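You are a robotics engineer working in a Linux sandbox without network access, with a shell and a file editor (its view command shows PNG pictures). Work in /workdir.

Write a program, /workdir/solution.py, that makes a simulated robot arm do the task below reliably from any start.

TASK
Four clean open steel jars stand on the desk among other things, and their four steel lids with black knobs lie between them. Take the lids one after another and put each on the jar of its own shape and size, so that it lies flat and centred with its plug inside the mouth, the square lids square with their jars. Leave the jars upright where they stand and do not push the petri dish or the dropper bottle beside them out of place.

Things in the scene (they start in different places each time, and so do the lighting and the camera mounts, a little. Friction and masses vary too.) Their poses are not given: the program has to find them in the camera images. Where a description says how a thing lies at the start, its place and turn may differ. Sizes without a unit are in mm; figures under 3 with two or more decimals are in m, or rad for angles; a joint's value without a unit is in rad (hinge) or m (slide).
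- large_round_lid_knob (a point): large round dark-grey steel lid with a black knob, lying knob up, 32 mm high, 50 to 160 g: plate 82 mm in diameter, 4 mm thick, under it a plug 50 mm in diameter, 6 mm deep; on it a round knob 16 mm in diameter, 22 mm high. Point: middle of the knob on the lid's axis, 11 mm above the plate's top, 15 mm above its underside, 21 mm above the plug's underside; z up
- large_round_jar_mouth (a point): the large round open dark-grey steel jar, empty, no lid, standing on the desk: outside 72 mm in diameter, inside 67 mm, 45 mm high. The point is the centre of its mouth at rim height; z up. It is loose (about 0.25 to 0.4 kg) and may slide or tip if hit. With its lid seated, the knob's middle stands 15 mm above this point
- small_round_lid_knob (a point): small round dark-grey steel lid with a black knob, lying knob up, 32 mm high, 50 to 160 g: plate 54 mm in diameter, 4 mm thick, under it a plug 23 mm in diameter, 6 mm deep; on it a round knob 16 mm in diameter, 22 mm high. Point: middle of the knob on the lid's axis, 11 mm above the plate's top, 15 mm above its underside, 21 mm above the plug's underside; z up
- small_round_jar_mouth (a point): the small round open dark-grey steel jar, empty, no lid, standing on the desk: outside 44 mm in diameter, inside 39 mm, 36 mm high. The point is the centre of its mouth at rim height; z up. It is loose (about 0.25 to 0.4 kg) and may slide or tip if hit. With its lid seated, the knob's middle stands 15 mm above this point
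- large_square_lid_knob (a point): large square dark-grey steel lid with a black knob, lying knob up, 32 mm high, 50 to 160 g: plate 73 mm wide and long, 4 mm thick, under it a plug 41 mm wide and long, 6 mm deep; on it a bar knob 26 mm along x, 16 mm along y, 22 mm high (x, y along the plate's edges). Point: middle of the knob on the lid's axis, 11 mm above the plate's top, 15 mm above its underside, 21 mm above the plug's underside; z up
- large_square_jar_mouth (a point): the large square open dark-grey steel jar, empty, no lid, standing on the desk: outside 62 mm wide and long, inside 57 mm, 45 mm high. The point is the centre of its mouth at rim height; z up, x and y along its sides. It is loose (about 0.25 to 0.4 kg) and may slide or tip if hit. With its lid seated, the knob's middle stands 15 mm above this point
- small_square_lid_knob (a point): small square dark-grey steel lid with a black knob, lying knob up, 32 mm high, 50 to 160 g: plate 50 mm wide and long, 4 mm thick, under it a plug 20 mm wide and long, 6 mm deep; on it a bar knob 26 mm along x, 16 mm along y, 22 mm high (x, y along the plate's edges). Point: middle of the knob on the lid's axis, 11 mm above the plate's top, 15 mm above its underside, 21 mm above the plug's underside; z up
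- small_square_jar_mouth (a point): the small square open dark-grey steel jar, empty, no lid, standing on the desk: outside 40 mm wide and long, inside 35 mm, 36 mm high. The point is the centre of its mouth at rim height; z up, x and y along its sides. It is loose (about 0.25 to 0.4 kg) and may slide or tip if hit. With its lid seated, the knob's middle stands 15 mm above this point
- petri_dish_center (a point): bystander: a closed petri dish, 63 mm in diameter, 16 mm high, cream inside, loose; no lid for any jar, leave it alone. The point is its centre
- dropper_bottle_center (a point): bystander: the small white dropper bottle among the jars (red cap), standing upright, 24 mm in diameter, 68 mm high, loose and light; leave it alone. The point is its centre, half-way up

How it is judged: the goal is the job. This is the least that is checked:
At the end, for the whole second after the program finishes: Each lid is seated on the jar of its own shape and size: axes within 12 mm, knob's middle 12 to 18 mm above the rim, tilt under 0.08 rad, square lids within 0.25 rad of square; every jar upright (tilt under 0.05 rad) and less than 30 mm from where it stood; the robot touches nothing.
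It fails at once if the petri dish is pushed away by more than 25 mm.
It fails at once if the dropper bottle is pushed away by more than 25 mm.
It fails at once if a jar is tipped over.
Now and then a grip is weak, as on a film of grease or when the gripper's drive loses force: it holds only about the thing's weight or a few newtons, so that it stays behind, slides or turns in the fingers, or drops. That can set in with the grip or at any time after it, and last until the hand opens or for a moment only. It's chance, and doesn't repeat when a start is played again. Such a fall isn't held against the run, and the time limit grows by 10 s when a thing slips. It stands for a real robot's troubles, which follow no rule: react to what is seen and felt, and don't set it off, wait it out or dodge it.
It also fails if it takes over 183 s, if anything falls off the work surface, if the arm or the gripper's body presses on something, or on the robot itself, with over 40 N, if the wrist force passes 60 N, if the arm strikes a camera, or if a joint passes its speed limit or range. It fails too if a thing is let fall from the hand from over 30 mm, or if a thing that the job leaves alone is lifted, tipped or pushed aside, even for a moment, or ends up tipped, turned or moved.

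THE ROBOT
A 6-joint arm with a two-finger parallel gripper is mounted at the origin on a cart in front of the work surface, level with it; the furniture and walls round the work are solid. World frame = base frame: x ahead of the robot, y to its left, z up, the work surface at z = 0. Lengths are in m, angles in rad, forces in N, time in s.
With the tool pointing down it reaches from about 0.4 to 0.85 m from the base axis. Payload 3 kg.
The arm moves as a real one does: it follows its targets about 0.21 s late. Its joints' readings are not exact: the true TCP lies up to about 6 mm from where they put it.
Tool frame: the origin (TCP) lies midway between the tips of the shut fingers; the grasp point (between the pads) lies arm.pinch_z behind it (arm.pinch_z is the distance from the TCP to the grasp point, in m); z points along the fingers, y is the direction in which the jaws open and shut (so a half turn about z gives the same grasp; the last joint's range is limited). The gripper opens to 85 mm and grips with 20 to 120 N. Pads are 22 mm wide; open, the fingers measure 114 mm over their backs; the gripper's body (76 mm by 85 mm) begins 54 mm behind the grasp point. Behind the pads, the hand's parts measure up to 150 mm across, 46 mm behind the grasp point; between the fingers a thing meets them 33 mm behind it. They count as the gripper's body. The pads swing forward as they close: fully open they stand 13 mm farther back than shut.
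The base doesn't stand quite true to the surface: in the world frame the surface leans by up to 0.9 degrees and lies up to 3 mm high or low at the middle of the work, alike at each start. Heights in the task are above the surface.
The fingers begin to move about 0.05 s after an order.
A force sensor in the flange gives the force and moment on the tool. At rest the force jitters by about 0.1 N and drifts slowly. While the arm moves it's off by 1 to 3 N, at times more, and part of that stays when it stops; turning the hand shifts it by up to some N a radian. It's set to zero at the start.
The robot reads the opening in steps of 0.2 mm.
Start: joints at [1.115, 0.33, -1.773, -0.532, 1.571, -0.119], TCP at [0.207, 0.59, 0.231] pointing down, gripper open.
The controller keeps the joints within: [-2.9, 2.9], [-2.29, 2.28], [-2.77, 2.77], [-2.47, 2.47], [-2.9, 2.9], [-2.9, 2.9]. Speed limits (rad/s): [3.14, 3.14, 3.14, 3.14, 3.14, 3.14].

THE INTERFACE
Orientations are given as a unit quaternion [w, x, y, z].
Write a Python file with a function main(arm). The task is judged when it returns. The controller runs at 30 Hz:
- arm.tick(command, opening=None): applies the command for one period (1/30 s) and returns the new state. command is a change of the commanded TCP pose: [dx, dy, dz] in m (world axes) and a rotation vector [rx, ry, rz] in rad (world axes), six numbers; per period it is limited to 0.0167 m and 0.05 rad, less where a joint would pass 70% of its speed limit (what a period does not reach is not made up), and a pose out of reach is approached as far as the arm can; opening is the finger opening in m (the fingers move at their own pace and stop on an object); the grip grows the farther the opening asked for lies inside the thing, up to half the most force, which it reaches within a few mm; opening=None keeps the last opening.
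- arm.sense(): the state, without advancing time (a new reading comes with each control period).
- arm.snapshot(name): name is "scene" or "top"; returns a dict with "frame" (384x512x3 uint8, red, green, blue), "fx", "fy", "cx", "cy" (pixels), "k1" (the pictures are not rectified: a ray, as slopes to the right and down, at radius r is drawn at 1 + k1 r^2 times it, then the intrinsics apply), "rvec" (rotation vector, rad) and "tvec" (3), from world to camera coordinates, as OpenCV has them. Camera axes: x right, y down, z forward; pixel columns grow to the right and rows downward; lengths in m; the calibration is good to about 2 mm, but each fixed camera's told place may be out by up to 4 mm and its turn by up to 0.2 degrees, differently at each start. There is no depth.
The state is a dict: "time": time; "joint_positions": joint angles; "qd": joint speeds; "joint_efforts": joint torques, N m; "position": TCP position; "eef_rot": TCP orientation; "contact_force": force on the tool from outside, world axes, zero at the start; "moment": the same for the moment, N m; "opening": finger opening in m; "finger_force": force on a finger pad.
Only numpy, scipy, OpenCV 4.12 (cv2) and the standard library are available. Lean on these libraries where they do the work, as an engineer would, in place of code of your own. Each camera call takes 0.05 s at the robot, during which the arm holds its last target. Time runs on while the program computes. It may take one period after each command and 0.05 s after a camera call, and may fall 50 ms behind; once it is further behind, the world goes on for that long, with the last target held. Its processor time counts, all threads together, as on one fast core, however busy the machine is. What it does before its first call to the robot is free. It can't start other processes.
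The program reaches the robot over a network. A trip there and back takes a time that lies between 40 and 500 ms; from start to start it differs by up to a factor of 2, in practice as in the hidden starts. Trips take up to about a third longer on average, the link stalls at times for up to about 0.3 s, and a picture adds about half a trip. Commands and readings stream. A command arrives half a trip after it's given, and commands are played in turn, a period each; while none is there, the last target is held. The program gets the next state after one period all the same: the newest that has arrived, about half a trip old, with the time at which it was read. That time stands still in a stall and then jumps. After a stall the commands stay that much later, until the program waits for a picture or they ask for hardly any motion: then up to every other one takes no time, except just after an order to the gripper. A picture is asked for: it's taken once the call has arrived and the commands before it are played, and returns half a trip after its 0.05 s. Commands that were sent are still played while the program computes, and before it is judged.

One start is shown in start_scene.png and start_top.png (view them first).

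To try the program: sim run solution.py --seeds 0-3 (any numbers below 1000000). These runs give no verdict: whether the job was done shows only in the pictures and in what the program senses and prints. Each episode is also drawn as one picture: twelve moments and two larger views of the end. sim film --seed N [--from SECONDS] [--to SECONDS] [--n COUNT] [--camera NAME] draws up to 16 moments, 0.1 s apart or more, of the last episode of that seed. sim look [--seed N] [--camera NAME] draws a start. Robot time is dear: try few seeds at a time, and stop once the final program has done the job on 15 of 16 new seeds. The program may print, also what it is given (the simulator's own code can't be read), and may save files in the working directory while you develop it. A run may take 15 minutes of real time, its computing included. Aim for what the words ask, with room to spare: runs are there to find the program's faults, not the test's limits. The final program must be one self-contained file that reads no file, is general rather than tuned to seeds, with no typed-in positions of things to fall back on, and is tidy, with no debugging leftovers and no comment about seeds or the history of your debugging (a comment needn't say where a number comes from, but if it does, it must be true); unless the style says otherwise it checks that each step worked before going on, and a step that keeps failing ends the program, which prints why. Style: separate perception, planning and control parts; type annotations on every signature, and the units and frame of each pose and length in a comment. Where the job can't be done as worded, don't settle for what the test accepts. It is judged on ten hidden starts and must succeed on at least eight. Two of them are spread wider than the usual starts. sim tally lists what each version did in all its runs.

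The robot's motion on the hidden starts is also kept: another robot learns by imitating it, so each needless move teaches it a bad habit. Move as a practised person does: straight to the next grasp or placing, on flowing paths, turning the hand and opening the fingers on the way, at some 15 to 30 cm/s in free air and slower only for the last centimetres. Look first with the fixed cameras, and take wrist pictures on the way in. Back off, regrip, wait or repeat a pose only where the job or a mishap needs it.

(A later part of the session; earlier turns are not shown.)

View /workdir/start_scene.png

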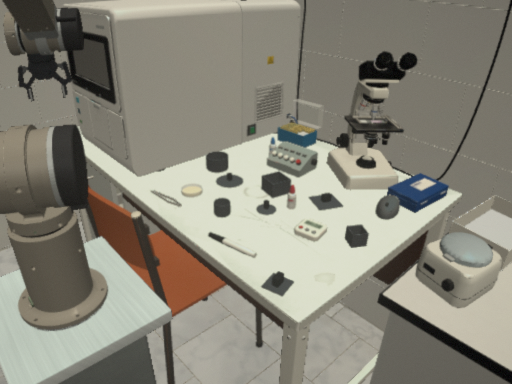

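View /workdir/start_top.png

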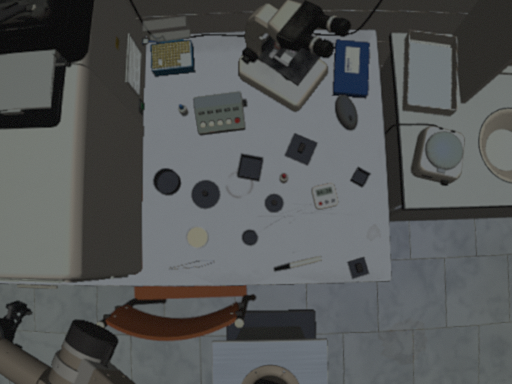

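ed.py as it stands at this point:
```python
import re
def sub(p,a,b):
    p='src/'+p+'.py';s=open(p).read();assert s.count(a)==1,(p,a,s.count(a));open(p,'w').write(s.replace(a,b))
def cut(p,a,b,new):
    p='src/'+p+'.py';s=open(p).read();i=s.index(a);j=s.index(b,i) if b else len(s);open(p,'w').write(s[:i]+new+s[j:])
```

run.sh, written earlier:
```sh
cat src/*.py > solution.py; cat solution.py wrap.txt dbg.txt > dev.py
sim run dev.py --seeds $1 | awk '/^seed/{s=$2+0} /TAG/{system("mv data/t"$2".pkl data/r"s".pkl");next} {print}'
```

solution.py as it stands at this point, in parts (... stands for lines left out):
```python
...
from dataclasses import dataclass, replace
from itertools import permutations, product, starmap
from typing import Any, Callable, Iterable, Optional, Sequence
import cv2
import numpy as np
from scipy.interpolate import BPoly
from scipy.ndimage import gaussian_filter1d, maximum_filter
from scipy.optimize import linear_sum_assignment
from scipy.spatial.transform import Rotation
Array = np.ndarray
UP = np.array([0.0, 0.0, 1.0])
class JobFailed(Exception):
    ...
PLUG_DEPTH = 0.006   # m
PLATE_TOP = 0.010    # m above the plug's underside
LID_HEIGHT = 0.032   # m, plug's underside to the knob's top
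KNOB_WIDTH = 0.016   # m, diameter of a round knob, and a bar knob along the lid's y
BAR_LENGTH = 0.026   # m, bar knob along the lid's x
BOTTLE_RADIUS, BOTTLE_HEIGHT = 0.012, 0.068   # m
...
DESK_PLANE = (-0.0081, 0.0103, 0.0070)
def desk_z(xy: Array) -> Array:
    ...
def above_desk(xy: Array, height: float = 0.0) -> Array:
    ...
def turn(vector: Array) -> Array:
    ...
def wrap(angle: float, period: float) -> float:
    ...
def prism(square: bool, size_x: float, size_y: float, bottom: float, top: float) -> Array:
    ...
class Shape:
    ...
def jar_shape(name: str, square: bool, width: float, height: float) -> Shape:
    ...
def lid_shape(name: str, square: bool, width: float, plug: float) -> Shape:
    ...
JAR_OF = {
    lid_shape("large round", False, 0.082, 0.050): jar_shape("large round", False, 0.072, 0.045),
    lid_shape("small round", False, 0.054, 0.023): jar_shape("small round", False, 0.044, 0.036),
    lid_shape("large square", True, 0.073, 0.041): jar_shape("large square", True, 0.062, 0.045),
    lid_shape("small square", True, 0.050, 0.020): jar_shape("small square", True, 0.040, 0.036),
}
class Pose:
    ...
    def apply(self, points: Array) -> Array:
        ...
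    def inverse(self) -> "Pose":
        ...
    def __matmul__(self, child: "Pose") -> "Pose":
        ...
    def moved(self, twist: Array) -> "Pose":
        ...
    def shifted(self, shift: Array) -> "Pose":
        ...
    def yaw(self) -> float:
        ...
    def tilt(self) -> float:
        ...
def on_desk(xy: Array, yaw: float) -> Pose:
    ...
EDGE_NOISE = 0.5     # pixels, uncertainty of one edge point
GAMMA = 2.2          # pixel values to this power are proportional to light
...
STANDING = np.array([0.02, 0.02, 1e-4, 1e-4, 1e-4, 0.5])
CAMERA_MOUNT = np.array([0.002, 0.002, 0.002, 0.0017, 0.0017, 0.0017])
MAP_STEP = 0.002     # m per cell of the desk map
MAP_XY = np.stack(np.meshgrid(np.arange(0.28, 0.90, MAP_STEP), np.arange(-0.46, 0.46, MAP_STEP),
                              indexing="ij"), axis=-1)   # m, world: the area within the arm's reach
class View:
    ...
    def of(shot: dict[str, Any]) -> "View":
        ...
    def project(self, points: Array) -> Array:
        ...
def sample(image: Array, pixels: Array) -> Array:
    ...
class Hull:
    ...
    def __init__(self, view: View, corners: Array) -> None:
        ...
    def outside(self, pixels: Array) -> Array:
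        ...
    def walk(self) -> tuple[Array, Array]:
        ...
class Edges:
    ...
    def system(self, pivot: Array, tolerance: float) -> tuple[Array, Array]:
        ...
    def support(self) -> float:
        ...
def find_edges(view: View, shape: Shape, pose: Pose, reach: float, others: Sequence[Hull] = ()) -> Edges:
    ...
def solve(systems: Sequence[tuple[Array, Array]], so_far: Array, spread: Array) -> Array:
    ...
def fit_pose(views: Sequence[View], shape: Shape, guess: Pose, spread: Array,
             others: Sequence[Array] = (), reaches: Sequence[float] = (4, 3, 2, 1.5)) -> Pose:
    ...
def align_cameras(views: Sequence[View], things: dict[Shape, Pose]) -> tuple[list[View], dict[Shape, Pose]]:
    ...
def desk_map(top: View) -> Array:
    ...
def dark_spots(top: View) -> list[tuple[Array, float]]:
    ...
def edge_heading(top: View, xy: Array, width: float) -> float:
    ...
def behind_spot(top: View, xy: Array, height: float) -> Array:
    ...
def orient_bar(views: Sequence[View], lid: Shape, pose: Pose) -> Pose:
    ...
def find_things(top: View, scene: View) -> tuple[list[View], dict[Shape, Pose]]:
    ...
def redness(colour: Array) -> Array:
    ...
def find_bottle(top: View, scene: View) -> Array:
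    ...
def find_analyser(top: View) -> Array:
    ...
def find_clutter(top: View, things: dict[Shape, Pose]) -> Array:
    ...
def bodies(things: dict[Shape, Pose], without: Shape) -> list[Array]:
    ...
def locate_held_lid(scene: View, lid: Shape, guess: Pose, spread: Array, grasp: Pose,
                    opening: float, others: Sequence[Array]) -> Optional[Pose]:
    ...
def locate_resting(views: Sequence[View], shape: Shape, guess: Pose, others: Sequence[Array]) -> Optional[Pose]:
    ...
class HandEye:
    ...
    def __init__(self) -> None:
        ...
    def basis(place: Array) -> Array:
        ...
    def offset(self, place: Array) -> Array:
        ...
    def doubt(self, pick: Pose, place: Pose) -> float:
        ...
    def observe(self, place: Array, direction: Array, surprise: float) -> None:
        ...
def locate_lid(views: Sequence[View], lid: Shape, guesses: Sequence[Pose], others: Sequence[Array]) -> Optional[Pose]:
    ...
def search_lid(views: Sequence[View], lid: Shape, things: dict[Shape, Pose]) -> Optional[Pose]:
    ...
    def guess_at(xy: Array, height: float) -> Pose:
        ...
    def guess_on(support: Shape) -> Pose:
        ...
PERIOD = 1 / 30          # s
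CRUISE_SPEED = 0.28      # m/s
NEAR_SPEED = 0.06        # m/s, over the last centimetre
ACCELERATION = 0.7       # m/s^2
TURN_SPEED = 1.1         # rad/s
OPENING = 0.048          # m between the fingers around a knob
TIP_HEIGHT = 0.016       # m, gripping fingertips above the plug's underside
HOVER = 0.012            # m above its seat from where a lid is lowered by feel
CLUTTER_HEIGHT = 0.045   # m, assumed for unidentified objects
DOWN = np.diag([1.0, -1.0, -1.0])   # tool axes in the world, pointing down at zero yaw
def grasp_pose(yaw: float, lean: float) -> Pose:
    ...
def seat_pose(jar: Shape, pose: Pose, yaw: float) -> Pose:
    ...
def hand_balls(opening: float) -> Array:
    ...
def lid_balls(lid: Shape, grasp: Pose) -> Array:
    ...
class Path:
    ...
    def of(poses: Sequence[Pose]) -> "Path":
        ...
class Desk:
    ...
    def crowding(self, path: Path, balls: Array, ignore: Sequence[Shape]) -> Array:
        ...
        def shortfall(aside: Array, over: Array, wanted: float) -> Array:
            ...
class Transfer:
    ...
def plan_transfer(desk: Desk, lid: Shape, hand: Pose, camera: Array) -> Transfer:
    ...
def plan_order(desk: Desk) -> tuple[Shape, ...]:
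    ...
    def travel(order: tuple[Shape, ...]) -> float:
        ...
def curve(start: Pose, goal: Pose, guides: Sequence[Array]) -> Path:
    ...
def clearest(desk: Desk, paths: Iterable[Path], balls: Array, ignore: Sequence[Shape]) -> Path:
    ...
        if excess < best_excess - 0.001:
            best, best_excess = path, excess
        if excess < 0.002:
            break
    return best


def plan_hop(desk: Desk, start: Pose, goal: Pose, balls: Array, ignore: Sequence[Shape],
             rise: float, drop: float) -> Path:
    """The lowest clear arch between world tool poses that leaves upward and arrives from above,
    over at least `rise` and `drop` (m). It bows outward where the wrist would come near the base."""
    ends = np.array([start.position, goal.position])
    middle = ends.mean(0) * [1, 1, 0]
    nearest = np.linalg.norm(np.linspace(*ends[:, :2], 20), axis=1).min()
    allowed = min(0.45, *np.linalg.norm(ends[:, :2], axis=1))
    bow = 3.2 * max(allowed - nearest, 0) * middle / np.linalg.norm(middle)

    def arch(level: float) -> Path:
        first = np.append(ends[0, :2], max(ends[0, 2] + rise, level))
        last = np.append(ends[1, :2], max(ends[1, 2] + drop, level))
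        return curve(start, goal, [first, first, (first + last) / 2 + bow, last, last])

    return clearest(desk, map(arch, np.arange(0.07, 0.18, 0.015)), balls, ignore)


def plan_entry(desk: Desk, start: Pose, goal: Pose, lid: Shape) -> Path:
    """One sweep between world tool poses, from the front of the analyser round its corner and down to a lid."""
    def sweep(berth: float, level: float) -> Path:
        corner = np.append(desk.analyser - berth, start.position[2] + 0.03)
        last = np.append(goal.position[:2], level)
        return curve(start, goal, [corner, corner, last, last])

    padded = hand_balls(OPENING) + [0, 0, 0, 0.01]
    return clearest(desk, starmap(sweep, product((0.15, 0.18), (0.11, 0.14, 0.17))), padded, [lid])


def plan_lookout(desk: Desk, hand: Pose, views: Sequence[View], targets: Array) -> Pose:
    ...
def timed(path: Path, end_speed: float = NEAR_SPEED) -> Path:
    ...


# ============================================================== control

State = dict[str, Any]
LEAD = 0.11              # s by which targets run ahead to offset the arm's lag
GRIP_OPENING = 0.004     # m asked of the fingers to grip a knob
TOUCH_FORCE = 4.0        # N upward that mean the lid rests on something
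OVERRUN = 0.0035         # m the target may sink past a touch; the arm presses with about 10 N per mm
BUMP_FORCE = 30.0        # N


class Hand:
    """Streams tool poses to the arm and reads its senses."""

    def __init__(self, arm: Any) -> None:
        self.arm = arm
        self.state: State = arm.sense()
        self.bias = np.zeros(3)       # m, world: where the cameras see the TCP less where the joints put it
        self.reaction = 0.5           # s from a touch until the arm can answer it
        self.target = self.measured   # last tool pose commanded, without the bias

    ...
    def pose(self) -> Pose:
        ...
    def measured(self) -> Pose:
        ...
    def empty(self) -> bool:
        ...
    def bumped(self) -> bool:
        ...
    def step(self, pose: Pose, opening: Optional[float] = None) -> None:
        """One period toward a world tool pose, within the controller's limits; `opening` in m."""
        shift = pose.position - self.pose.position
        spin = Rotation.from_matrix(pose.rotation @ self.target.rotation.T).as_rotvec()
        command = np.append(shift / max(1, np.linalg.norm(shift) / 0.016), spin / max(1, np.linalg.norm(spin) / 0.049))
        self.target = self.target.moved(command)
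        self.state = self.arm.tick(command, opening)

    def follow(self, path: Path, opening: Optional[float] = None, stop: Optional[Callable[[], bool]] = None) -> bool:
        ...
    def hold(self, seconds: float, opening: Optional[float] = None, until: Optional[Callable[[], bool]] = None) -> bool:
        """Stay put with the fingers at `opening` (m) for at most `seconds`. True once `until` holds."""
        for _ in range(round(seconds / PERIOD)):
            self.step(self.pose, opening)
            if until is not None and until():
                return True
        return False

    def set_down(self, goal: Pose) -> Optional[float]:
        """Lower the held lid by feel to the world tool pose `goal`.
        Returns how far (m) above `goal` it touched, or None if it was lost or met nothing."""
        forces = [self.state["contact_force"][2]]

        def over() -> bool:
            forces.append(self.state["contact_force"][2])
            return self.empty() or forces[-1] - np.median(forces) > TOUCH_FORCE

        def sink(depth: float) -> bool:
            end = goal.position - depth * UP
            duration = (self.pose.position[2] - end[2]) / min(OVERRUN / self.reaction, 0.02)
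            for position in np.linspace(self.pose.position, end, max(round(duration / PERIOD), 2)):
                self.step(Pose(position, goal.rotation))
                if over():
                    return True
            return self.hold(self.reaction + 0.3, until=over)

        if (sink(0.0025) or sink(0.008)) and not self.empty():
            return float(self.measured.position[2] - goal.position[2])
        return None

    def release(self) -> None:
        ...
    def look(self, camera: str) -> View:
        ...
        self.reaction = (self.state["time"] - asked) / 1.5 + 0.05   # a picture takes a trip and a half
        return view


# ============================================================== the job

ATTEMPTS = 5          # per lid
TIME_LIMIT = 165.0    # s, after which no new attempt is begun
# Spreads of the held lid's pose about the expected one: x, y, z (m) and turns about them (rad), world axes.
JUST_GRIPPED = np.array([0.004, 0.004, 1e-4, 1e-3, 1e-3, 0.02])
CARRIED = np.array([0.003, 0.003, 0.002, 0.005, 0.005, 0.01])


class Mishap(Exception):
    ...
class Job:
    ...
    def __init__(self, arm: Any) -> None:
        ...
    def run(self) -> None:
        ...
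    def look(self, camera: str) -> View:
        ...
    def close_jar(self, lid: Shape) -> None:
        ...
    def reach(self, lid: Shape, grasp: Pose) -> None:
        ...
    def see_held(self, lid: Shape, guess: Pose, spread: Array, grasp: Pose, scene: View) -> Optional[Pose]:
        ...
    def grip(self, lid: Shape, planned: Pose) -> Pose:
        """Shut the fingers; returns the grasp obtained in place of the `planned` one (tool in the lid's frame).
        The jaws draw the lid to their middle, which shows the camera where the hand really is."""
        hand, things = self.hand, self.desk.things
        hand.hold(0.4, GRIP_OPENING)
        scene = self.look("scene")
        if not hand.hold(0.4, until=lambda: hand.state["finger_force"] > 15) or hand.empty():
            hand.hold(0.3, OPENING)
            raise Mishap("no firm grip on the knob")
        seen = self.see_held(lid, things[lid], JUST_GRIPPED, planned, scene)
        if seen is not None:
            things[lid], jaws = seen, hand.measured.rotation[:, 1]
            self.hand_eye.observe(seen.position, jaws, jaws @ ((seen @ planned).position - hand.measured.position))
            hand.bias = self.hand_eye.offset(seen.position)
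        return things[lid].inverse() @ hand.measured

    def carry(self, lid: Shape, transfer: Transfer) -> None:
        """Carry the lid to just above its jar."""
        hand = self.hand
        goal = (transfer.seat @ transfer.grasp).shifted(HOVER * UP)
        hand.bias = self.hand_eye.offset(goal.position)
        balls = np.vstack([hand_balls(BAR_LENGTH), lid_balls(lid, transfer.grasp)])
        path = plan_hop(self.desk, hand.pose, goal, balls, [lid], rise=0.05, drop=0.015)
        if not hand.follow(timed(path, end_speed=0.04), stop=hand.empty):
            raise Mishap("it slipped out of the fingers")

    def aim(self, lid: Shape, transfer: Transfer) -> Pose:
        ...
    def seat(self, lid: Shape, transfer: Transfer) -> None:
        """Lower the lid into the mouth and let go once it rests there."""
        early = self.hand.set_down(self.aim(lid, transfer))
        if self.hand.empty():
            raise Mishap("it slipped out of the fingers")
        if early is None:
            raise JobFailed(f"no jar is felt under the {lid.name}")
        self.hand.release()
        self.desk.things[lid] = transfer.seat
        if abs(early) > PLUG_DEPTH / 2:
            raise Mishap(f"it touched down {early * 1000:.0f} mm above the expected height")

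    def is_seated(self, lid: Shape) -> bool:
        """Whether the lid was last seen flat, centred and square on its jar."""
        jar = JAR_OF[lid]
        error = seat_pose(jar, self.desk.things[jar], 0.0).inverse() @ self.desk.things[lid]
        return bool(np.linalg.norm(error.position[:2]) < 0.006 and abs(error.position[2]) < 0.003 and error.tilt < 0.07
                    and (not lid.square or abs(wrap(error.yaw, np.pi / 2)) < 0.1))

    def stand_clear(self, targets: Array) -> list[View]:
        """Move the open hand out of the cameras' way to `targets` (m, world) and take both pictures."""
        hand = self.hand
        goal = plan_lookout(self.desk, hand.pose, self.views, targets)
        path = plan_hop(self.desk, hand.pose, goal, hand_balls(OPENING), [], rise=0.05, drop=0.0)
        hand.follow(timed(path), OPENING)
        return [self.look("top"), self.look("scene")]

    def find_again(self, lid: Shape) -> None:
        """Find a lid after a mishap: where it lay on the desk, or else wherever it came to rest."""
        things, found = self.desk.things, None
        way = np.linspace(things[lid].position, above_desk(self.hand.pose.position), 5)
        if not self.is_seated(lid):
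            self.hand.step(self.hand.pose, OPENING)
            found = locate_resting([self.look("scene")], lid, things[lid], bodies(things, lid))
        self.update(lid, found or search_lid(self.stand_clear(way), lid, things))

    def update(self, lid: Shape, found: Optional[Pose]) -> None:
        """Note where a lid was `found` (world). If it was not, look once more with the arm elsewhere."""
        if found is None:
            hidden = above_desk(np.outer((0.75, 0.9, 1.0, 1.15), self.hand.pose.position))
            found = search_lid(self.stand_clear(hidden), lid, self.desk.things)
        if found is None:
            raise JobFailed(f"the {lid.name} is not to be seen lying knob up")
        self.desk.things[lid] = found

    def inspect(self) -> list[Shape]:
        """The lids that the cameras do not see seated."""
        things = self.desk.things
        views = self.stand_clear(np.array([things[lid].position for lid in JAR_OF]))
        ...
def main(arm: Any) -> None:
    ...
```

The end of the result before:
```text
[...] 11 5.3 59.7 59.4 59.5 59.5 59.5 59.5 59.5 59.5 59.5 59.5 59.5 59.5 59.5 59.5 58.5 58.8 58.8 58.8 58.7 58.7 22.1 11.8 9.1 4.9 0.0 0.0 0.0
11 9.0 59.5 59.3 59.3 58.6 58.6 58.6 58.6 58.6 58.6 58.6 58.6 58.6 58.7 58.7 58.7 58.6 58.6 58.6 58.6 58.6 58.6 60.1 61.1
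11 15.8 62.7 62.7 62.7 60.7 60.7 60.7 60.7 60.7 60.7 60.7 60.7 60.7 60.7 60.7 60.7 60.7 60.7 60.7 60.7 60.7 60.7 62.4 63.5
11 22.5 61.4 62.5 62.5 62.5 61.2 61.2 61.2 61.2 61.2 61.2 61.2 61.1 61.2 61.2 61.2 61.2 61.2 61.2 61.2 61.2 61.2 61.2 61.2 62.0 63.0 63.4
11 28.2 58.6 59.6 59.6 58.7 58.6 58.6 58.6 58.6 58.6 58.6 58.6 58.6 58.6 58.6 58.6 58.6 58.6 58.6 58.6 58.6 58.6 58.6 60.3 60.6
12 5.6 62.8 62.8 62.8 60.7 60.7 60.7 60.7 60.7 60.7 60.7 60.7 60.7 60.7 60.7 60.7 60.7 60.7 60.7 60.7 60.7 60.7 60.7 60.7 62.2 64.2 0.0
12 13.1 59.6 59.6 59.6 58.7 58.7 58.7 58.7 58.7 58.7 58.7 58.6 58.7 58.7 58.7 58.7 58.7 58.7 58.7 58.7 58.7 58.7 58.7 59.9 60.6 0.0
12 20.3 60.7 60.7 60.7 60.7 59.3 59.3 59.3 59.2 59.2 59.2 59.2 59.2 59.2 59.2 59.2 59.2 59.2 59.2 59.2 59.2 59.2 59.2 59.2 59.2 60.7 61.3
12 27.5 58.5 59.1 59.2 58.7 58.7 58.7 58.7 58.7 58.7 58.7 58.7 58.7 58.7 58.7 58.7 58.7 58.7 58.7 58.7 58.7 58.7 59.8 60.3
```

```bash
cd /workdir; python3 - <<'E'
from ed import *
cut('d_plan',"def plan_hop","def plan_entry",'''def plan_bow(desk: Desk, start: Array, goal: Array, berth: float) -> Array:
    """Middle guide (m, world xy) of the straightest way between two world points (m) that does not bring
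    the wrist near the base and, if it can, passes the bottle at a distance of `berth` (m)."""
    start, goal = start[:2], goal[:2]
    across = (goal - start)[::-1] * [1, -1]

    def cost(bow: float) -> float:
        guides = np.array([start] * 3 + [(start + goal) / 2 + bow * across] + [goal] * 3)
        way = BPoly(guides[:, None], [0, 1])(np.linspace(0, 1, 60))
        total = np.linalg.norm(np.diff(way, axis=0), axis=1).sum()
        for centre, wanted, weight in ((np.zeros(2), 0.44, 8), (desk.bottle, berth, 2)):
            distance = np.linalg.norm(way - centre, axis=1)
            total += weight * max(min(wanted, distance[0], distance[-1]) - distance.min(), 0)
        return total

    return (start + goal) / 2 + min(np.linspace(-1.2, 1.2, 25), key=cost) * across


def plan_hop(desk: Desk, start: Pose, goal: Pose, balls: Array, ignore: Sequence[Shape],
             rise: float, drop: float, berth: float = 0.0) -> Path:
    """The lowest clear arch between world tool poses that leaves upward and arrives from above,
    over at least `rise` and `drop` (m); `berth` (m) is the distance wanted from the bottle."""
    middle = plan_bow(desk, start.position, goal.position, berth)

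    def arch(level: float) -> Path:
        first = np.append(start.position[:2], max(start.position[2] + rise, level))
        last = np.append(goal.position[:2], max(goal.position[2] + drop, level))
        return curve(start, goal, [first, first, np.append(middle, (first[2] + last[2]) / 2), last, last])

    return clearest(desk, map(arch, np.arange(0.07, 0.18, 0.015)), balls, ignore)


''')
sub('f_job',"rise=0.05, drop=0.015)","rise=0.05, drop=0.02, berth=0.6 * lid.width + 0.035)")
sub('e_ctl',"BUMP_FORCE =","FIRM_GRIP = 15.0         # N on a pad, below which a grip is not trusted to lift\nFULL_GRIP = 55.0         # N on a pad, below which the lid may have slid\nBUMP_FORCE =")
sub('e_ctl',"        self.target = self.measured","        self.weakest = 0.0            # N, least pad force since the last grip\n        self.target = self.measured")
sub('e_ctl',"        self.state = self.arm.tick(command, opening)\n","        self.state = self.arm.tick(command, opening)\n        self.weakest = min(self.weakest, self.state[\"finger_force\"])\n")
cut('e_ctl',"    def set_down","    def look",'''    def set_down(self, goal: Pose, sure: bool) -> Optional[float]:
        """Lower the held lid by feel to the world tool pose `goal`, slowly unless the goal is `sure` and the grip
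        never faltered. Returns how far (m) above `goal` it touched, or None if it was lost or met nothing."""
        forces = [self.state["contact_force"][2]]

        def ended() -> bool:
            forces.append(self.state["contact_force"][2])
            return self.empty() or forces[-1] - np.median(forces) > TOUCH_FORCE

        def sink(depth: float, brisk: bool) -> bool:
            end = goal.position - depth * UP
            while (left := np.linalg.norm(end - self.pose.position)) > 1e-6:
                speed = SEAT_SPEED if brisk and self.weakest > FULL_GRIP else min(OVERRUN / self.reaction, SEAT_SPEED)
                self.step(self.pose.shifted((end - self.pose.position) * min(speed * PERIOD / left, 1)))
                if ended():
                    return True
            return self.hold(self.reaction + 0.3, until=ended)

        if (sink(0.002, sure) or sink(0.012, False)) and not self.empty():
            return float(self.measured.position[2] - goal.position[2])
        return None

    def release(self) -> None:
        """Take back any pressing or sinking and open the fingers."""
        overrun = np.clip(self.measured.position[2] - self.pose.position[2], 0, 0.01)
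        self.step(self.pose.shifted(overrun * UP), OPENING)
        self.hold(0.2)

''')
sub('e_ctl',"TOUCH_FORCE =","SEAT_SPEED = 0.02        # m/s\nTOUCH_FORCE =")
cut('f_job',"        hand.hold(0.4, GRIP_OPENING)","        return things[lid].inverse()",'''        for _ in range(GRIP_TRIES):
            hand.hold(0.4, GRIP_OPENING)
            scene = self.look("scene")
            hand.hold(1.0, until=lambda: hand.state["finger_force"] > 0.5 or hand.empty())
            if hand.empty():
                raise Mishap("the fingers missed the knob")
            if hand.state["finger_force"] > FIRM_GRIP:
                break
            print(f"{lid.name}: the grip is weak")
            hand.hold(0.25, hand.state["opening"] + 0.015)
        else:
            raise JobFailed(f"the fingers get no firm grip on the {lid.name}")
        hand.weakest = hand.state["finger_force"]
        seen = self.see_held(lid, things[lid], JUST_GRIPPED, planned, scene) if self.lay_flat(lid) else None
        if seen is not None:
            things[lid], jaws = seen, hand.measured.rotation[:, 1]
            self.hand_eye.observe(seen.position, jaws, jaws @ ((seen @ planned).position - hand.measured.position))
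            hand.bias = self.hand_eye.offset(seen.position)
''')
sub('f_job',"TIME_LIMIT =","GRIP_TRIES = 3        # per attempt\nTIME_LIMIT =")
sub('f_job',"set_down(self.aim(lid, transfer))","set_down(self.aim(lid, transfer), sure=self.lay_flat(lid))")
sub('f_job',"    def is_seated",'''    def lay_flat(self, lid: Shape) -> bool:
        """Whether the lid was last seen flat on the desk, where its pose is known best."""
        pose = self.desk.things[lid]
        return bool(pose.tilt < 0.03 and abs(pose.position[2] - desk_z(pose.position)) < 0.001)

    def is_seated''')
cut('f_job',"    def find_again","    def update",'''    def find_again(self, lid: Shape) -> None:
        """Find a lid after a mishap: where it lay, or else wherever it came to rest, with what it may have nudged."""
        things = self.desk.things
        self.hand.release()
        if self.lay_flat(lid):
            found = locate_resting([self.look("scene")], lid, things[lid], bodies(things, lid))
            if found is not None:
                things[lid] = found
                return
        views = self.stand_clear(np.linspace(things[lid].position, above_desk(self.hand.pose.position), 5))
        self.update(lid, search_lid(views, lid, things))
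        for other, jar in JAR_OF.items():
            if not self.is_seated(other):
                for shape in (jar,) if other is lid else (jar, other):
                    things[shape] = locate_resting(views, shape, things[shape], bodies(things, shape)) or things[shape]

''')
E
sed -i "s/print('touch',r and mm(r),/print('touch',r and mm(s.measured.position-a[0].position),'weakest %.0f'%s.weakest,/" dbg0.txt
cp dbg0.txt inj.txt; cat >> inj.txt <<'E'
_f=Hand.follow
_n=[0]
def follow(s,path,opening=None,stop=None):
    if stop==s.empty:
        _n[0]+=1
        if _n[0]%2==1:
            k=int(len(path.positions)*np.random.default_rng().uniform(.25,.9));t=s.arm.tick;c=[0]
            def tick(cmd,o=None):
                c[0]+=1
                if c[0]==k: print('INJECT %d/%d'%(k,len(path.positions)),end=' ')
                if k<=c[0]<k+3: o=s.state['opening']+.006
                elif c[0]==k+3: o=GRIP_OPENING; del s.arm.tick
                return t(cmd,o)
            s.arm.tick=tick
    return _f(s,path,opening,stop)
Hand.follow=follow
E
cp inj.txt dbg.txt; bash run.sh 13-16
```

```text
seed 13: ran (42.85 s, 1.77 s of it while the program computed)
  peaks (forces smoothed over 0.04 s; joint_speed as a share of its limit): {'wrist_N': 20.56, 'joint_speed': 0.41}
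  printed:
    5.9 large square lid op 24.3 F 62 bias [ 1.3 -0.2] inhand [ 0.  -0.1 -1.2] INJECT 25/48 aim [0. 0. 0.] touch None weakest 0 t 7.5
    large square lid: it slipped out of the fingers
      seen large square lid [ 50.5  81.3 -38. ] tilt 0.00 yaw -0.76
    13.8 large square lid op 24.5 F 62 bias [1.3 3.9] inhand [ 3.7  0.2 -1.3] aim [0. 0. 0.] touch [ 0.3  0.2 -0.1] weakest 60 t 16.6
    19.5 large round lid op 13.6 F 60 bias [1.5 4.2] inhand [ 0.4  0.2 -0.7] INJECT 15/46 large round lid: it slipped out of the fingers
      seen large round lid [ 54.1 122.5 -37.8] tilt 0.00 yaw -0.00
    27.1 large round lid op 13.6 F 59 bias [1.7 4.2] inhand [ 0.6 -0.2 -1.2] aim [0. 0. 0.] touch [ 0.1  0.2 -0.3] weakest 58 t 29.9
    32.8 small round lid op 13.6 F 58 bias [3.1 3.9] inhand [ 0.8 -0.2 -0.8] INJECT 23/57 small round lid: it slipped out of the fingers
    Stopped: the small round lid is not to be seen lying knob up.
seed 14: stopped at 45.11 s: the force at the wrist passed 60 N (45.11 s, 0.61 s of it while the program computed)
  peaks (forces smoothed over 0.04 s; joint_speed as a share of its limit): {'wrist_N': 60.44, 'joint_speed': 0.4}
  printed:
    5.8 large square lid op 14.5 F 63 bias [-4.5  3.8] inhand [ 1.7  0.2 -1. ] INJECT 18/42 large square lid: it slipped out of the fingers
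      seen large square lid [ 60.  -52.5 -38.8] tilt 0.00 yaw 0.25
    13.2 large square lid op 24.5 F 62 bias [-2.6  7.5] inhand [-2.9  0.2 -1.2] aim [0. 0. 0.] touch [ 0.1  0.3 -0.1] weakest 61 t 15.7
    18.9 small square lid op 24.5 F 62 bias [-0.5  8.2] inhand [-0.8  0.4 -0.8] INJECT 37/58 small square lid: it slipped out of the fingers
      seen small square lid [ 20.2 -56.2 -30.2] tilt 0.00 yaw 0.20
    26.5 small square lid op 24.3 F 61 bias [-1.6  7. ] inhand [-1.1 -0.7 -2.1] aim [0. 0. 0.] touch [0.3 0.2 0.1] weakest 59 t 28.8
    32.1 large round lid op 13.6 F 59 bias [-0.2  8.7] inhand [-0.3  0.2 -0.8] INJECT 42/50 aim [0. 0. 0.] touch [ 2.1 -1.8 17.2] weakest 0 t 34.0
    large round lid: it touched down 17 mm above the expected height
      seen large round lid [-3.9  2.3 -0.2] tilt 0.00 yaw 0.00
    40.0 small round lid op 14.9 F 23 bias [0.8 7.8] inhand [-0.1  0.1 -0.9] aim [0. 0. 0.] touch [-0.3  0.5 -4.4] weakest 23 t 44.7
seed 15: ran (46.25 s, 0.79 s of it while the program computed)
  peaks (forces smoothed over 0.04 s; joint_speed as a share of its limit): {'wrist_N': 25.77, 'joint_speed': 0.46}
  printed:
    5.4 small square lid op 14.5 F 62 bias [-2.3  1.6] inhand [-0.   0.1 -1. ] INJECT 16/51 small square lid: it slipped out of the fingers
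      seen small square lid [ -82.4 -159.2  -32. ] tilt 0.00 yaw -0.77
    small square lid: the grip is weak
    13.6 small square lid op 24.5 F 59 bias [-1.2  3.5] inhand [-0.1  0.1 -0.7] aim [0. 0. 0.] touch [0.2 0.3 0.3] weakest 59 t 16.3
    19.1 large square lid op 14.5 F 61 bias [-1.6  3.6] inhand [ 0.1  0.1 -1.2] INJECT 36/41 aim [0. 0. 0.] touch [-2.2  0.6 11.6] weakest 0 t 20.8
    large square lid: it touched down 12 mm above the expected height
      seen large square lid [ 0.5 -1.1 -0.1] tilt 0.00 yaw -0.00
    26.2 small round lid op 13.6 F 60 bias [-0.9  3.5] inhand [ 0.3 -0.  -1.3] aim [0. 0. 0.] touch [-0.1  0.4 -0.1] weakest 59 t 28.8
    31.5 large round lid op 13.6 F 59 bias [0.  3.9] inhand [ 0.3 -0.5 -0.8] INJECT 43/86 large round lid: it slipped out of the fingers
      seen large round lid [  60.9 -227.4  -40.1] tilt 0.00 yaw -0.00
    39.0 large round lid op 13.6 F 59 bias [-1.4  3.4] inhand [ 0.2  0.4 -1. ] aim [0. 0. 0.] touch [0.5 0.4 0. ] weakest 58 t 42.0
      seen large round lid [ 1.3 -0.4 -0.1] tilt 0.00 yaw -0.00
      seen small round lid [ 0.6 -0.4 -0.2] tilt 0.00 yaw 0.00
      seen large square lid [-0.  -0.8 -0.1] tilt 0.00 yaw -0.00
      seen small square lid [ 0.9 -0.4 -0.1] tilt 0.00 yaw -0.01
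    All four lids are on their jars.
seed 16: ran (49.74 s, 0.95 s of it while the program computed)
  peaks (forces smoothed over 0.04 s; joint_speed as a share of its limit): {'wrist_N': 47.09, 'joint_speed': 0.35}
  printed:
    5.8 small round lid op 13.6 F 59 bias [-3.1  2.7] inhand [ 0.9  0.2 -1. ] INJECT 26/52 small round lid: it slipped out of the fingers
      seen small round lid [ 15.6  79.3 -29.3] tilt 0.00 yaw -0.00
    14.2 small round lid op 13.6 F 59 bias [-1.3  3.5] inhand [ 1.4 -0.5 -1. ] aim [0. 0. 0.] touch [0.  0.3 0. ] weakest 59 t 16.7
    19.4 small square lid op 14.5 F 62 bias [-1.8  3.3] inhand [-1.2  0.6 -0.8] INJECT 30/53 small square lid: it slipped out of the fingers
      seen small square lid [ 34.   42.3 -29.2] tilt 0.00 yaw -0.34
    27.5 small square lid op 14.5 F 62 bias [-2.3  2.2] inhand [ 1.2  0.2 -0.9] aim [0. 0. 0.] touch [ 0.1 -0.   0.2] weakest 60 t 29.9
    33.0 large round lid op 13.6 F 60 bias [-1.6  2.6] inhand [ 0.3  0.1 -0.7] INJECT 37/45 aim [0. 0. 0.] touch [-1.7 -1.9 14.2] weakest 0 t 34.9
    large round lid: it touched down 14 mm above the expected height
      seen large round lid [ 1.4 -3.3 -0.2] tilt 0.00 yaw 0.00
    41.2 large square lid op 14.6 F 63 bias [-1.8  3.2] inhand [ 0.3  0.  -0.6] aim [0. 0. 0.] touch [ 0.2  0.4 -1.1] weakest 62 t 45.2
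      seen large round lid [ 1.5 -3.6 -0.2] tilt 0.00 yaw 0.00
      seen small round lid [-0.2  1.2 -0.1] tilt 0.00 yaw -0.00
      seen large square lid [-0.5 -0.8 -0. ] tilt 0.00 yaw 0.00
      seen small square lid [1.7 1.  0.1] tilt 0.00 yaw 0.00
    All four lids are on their jars.
4 run
```

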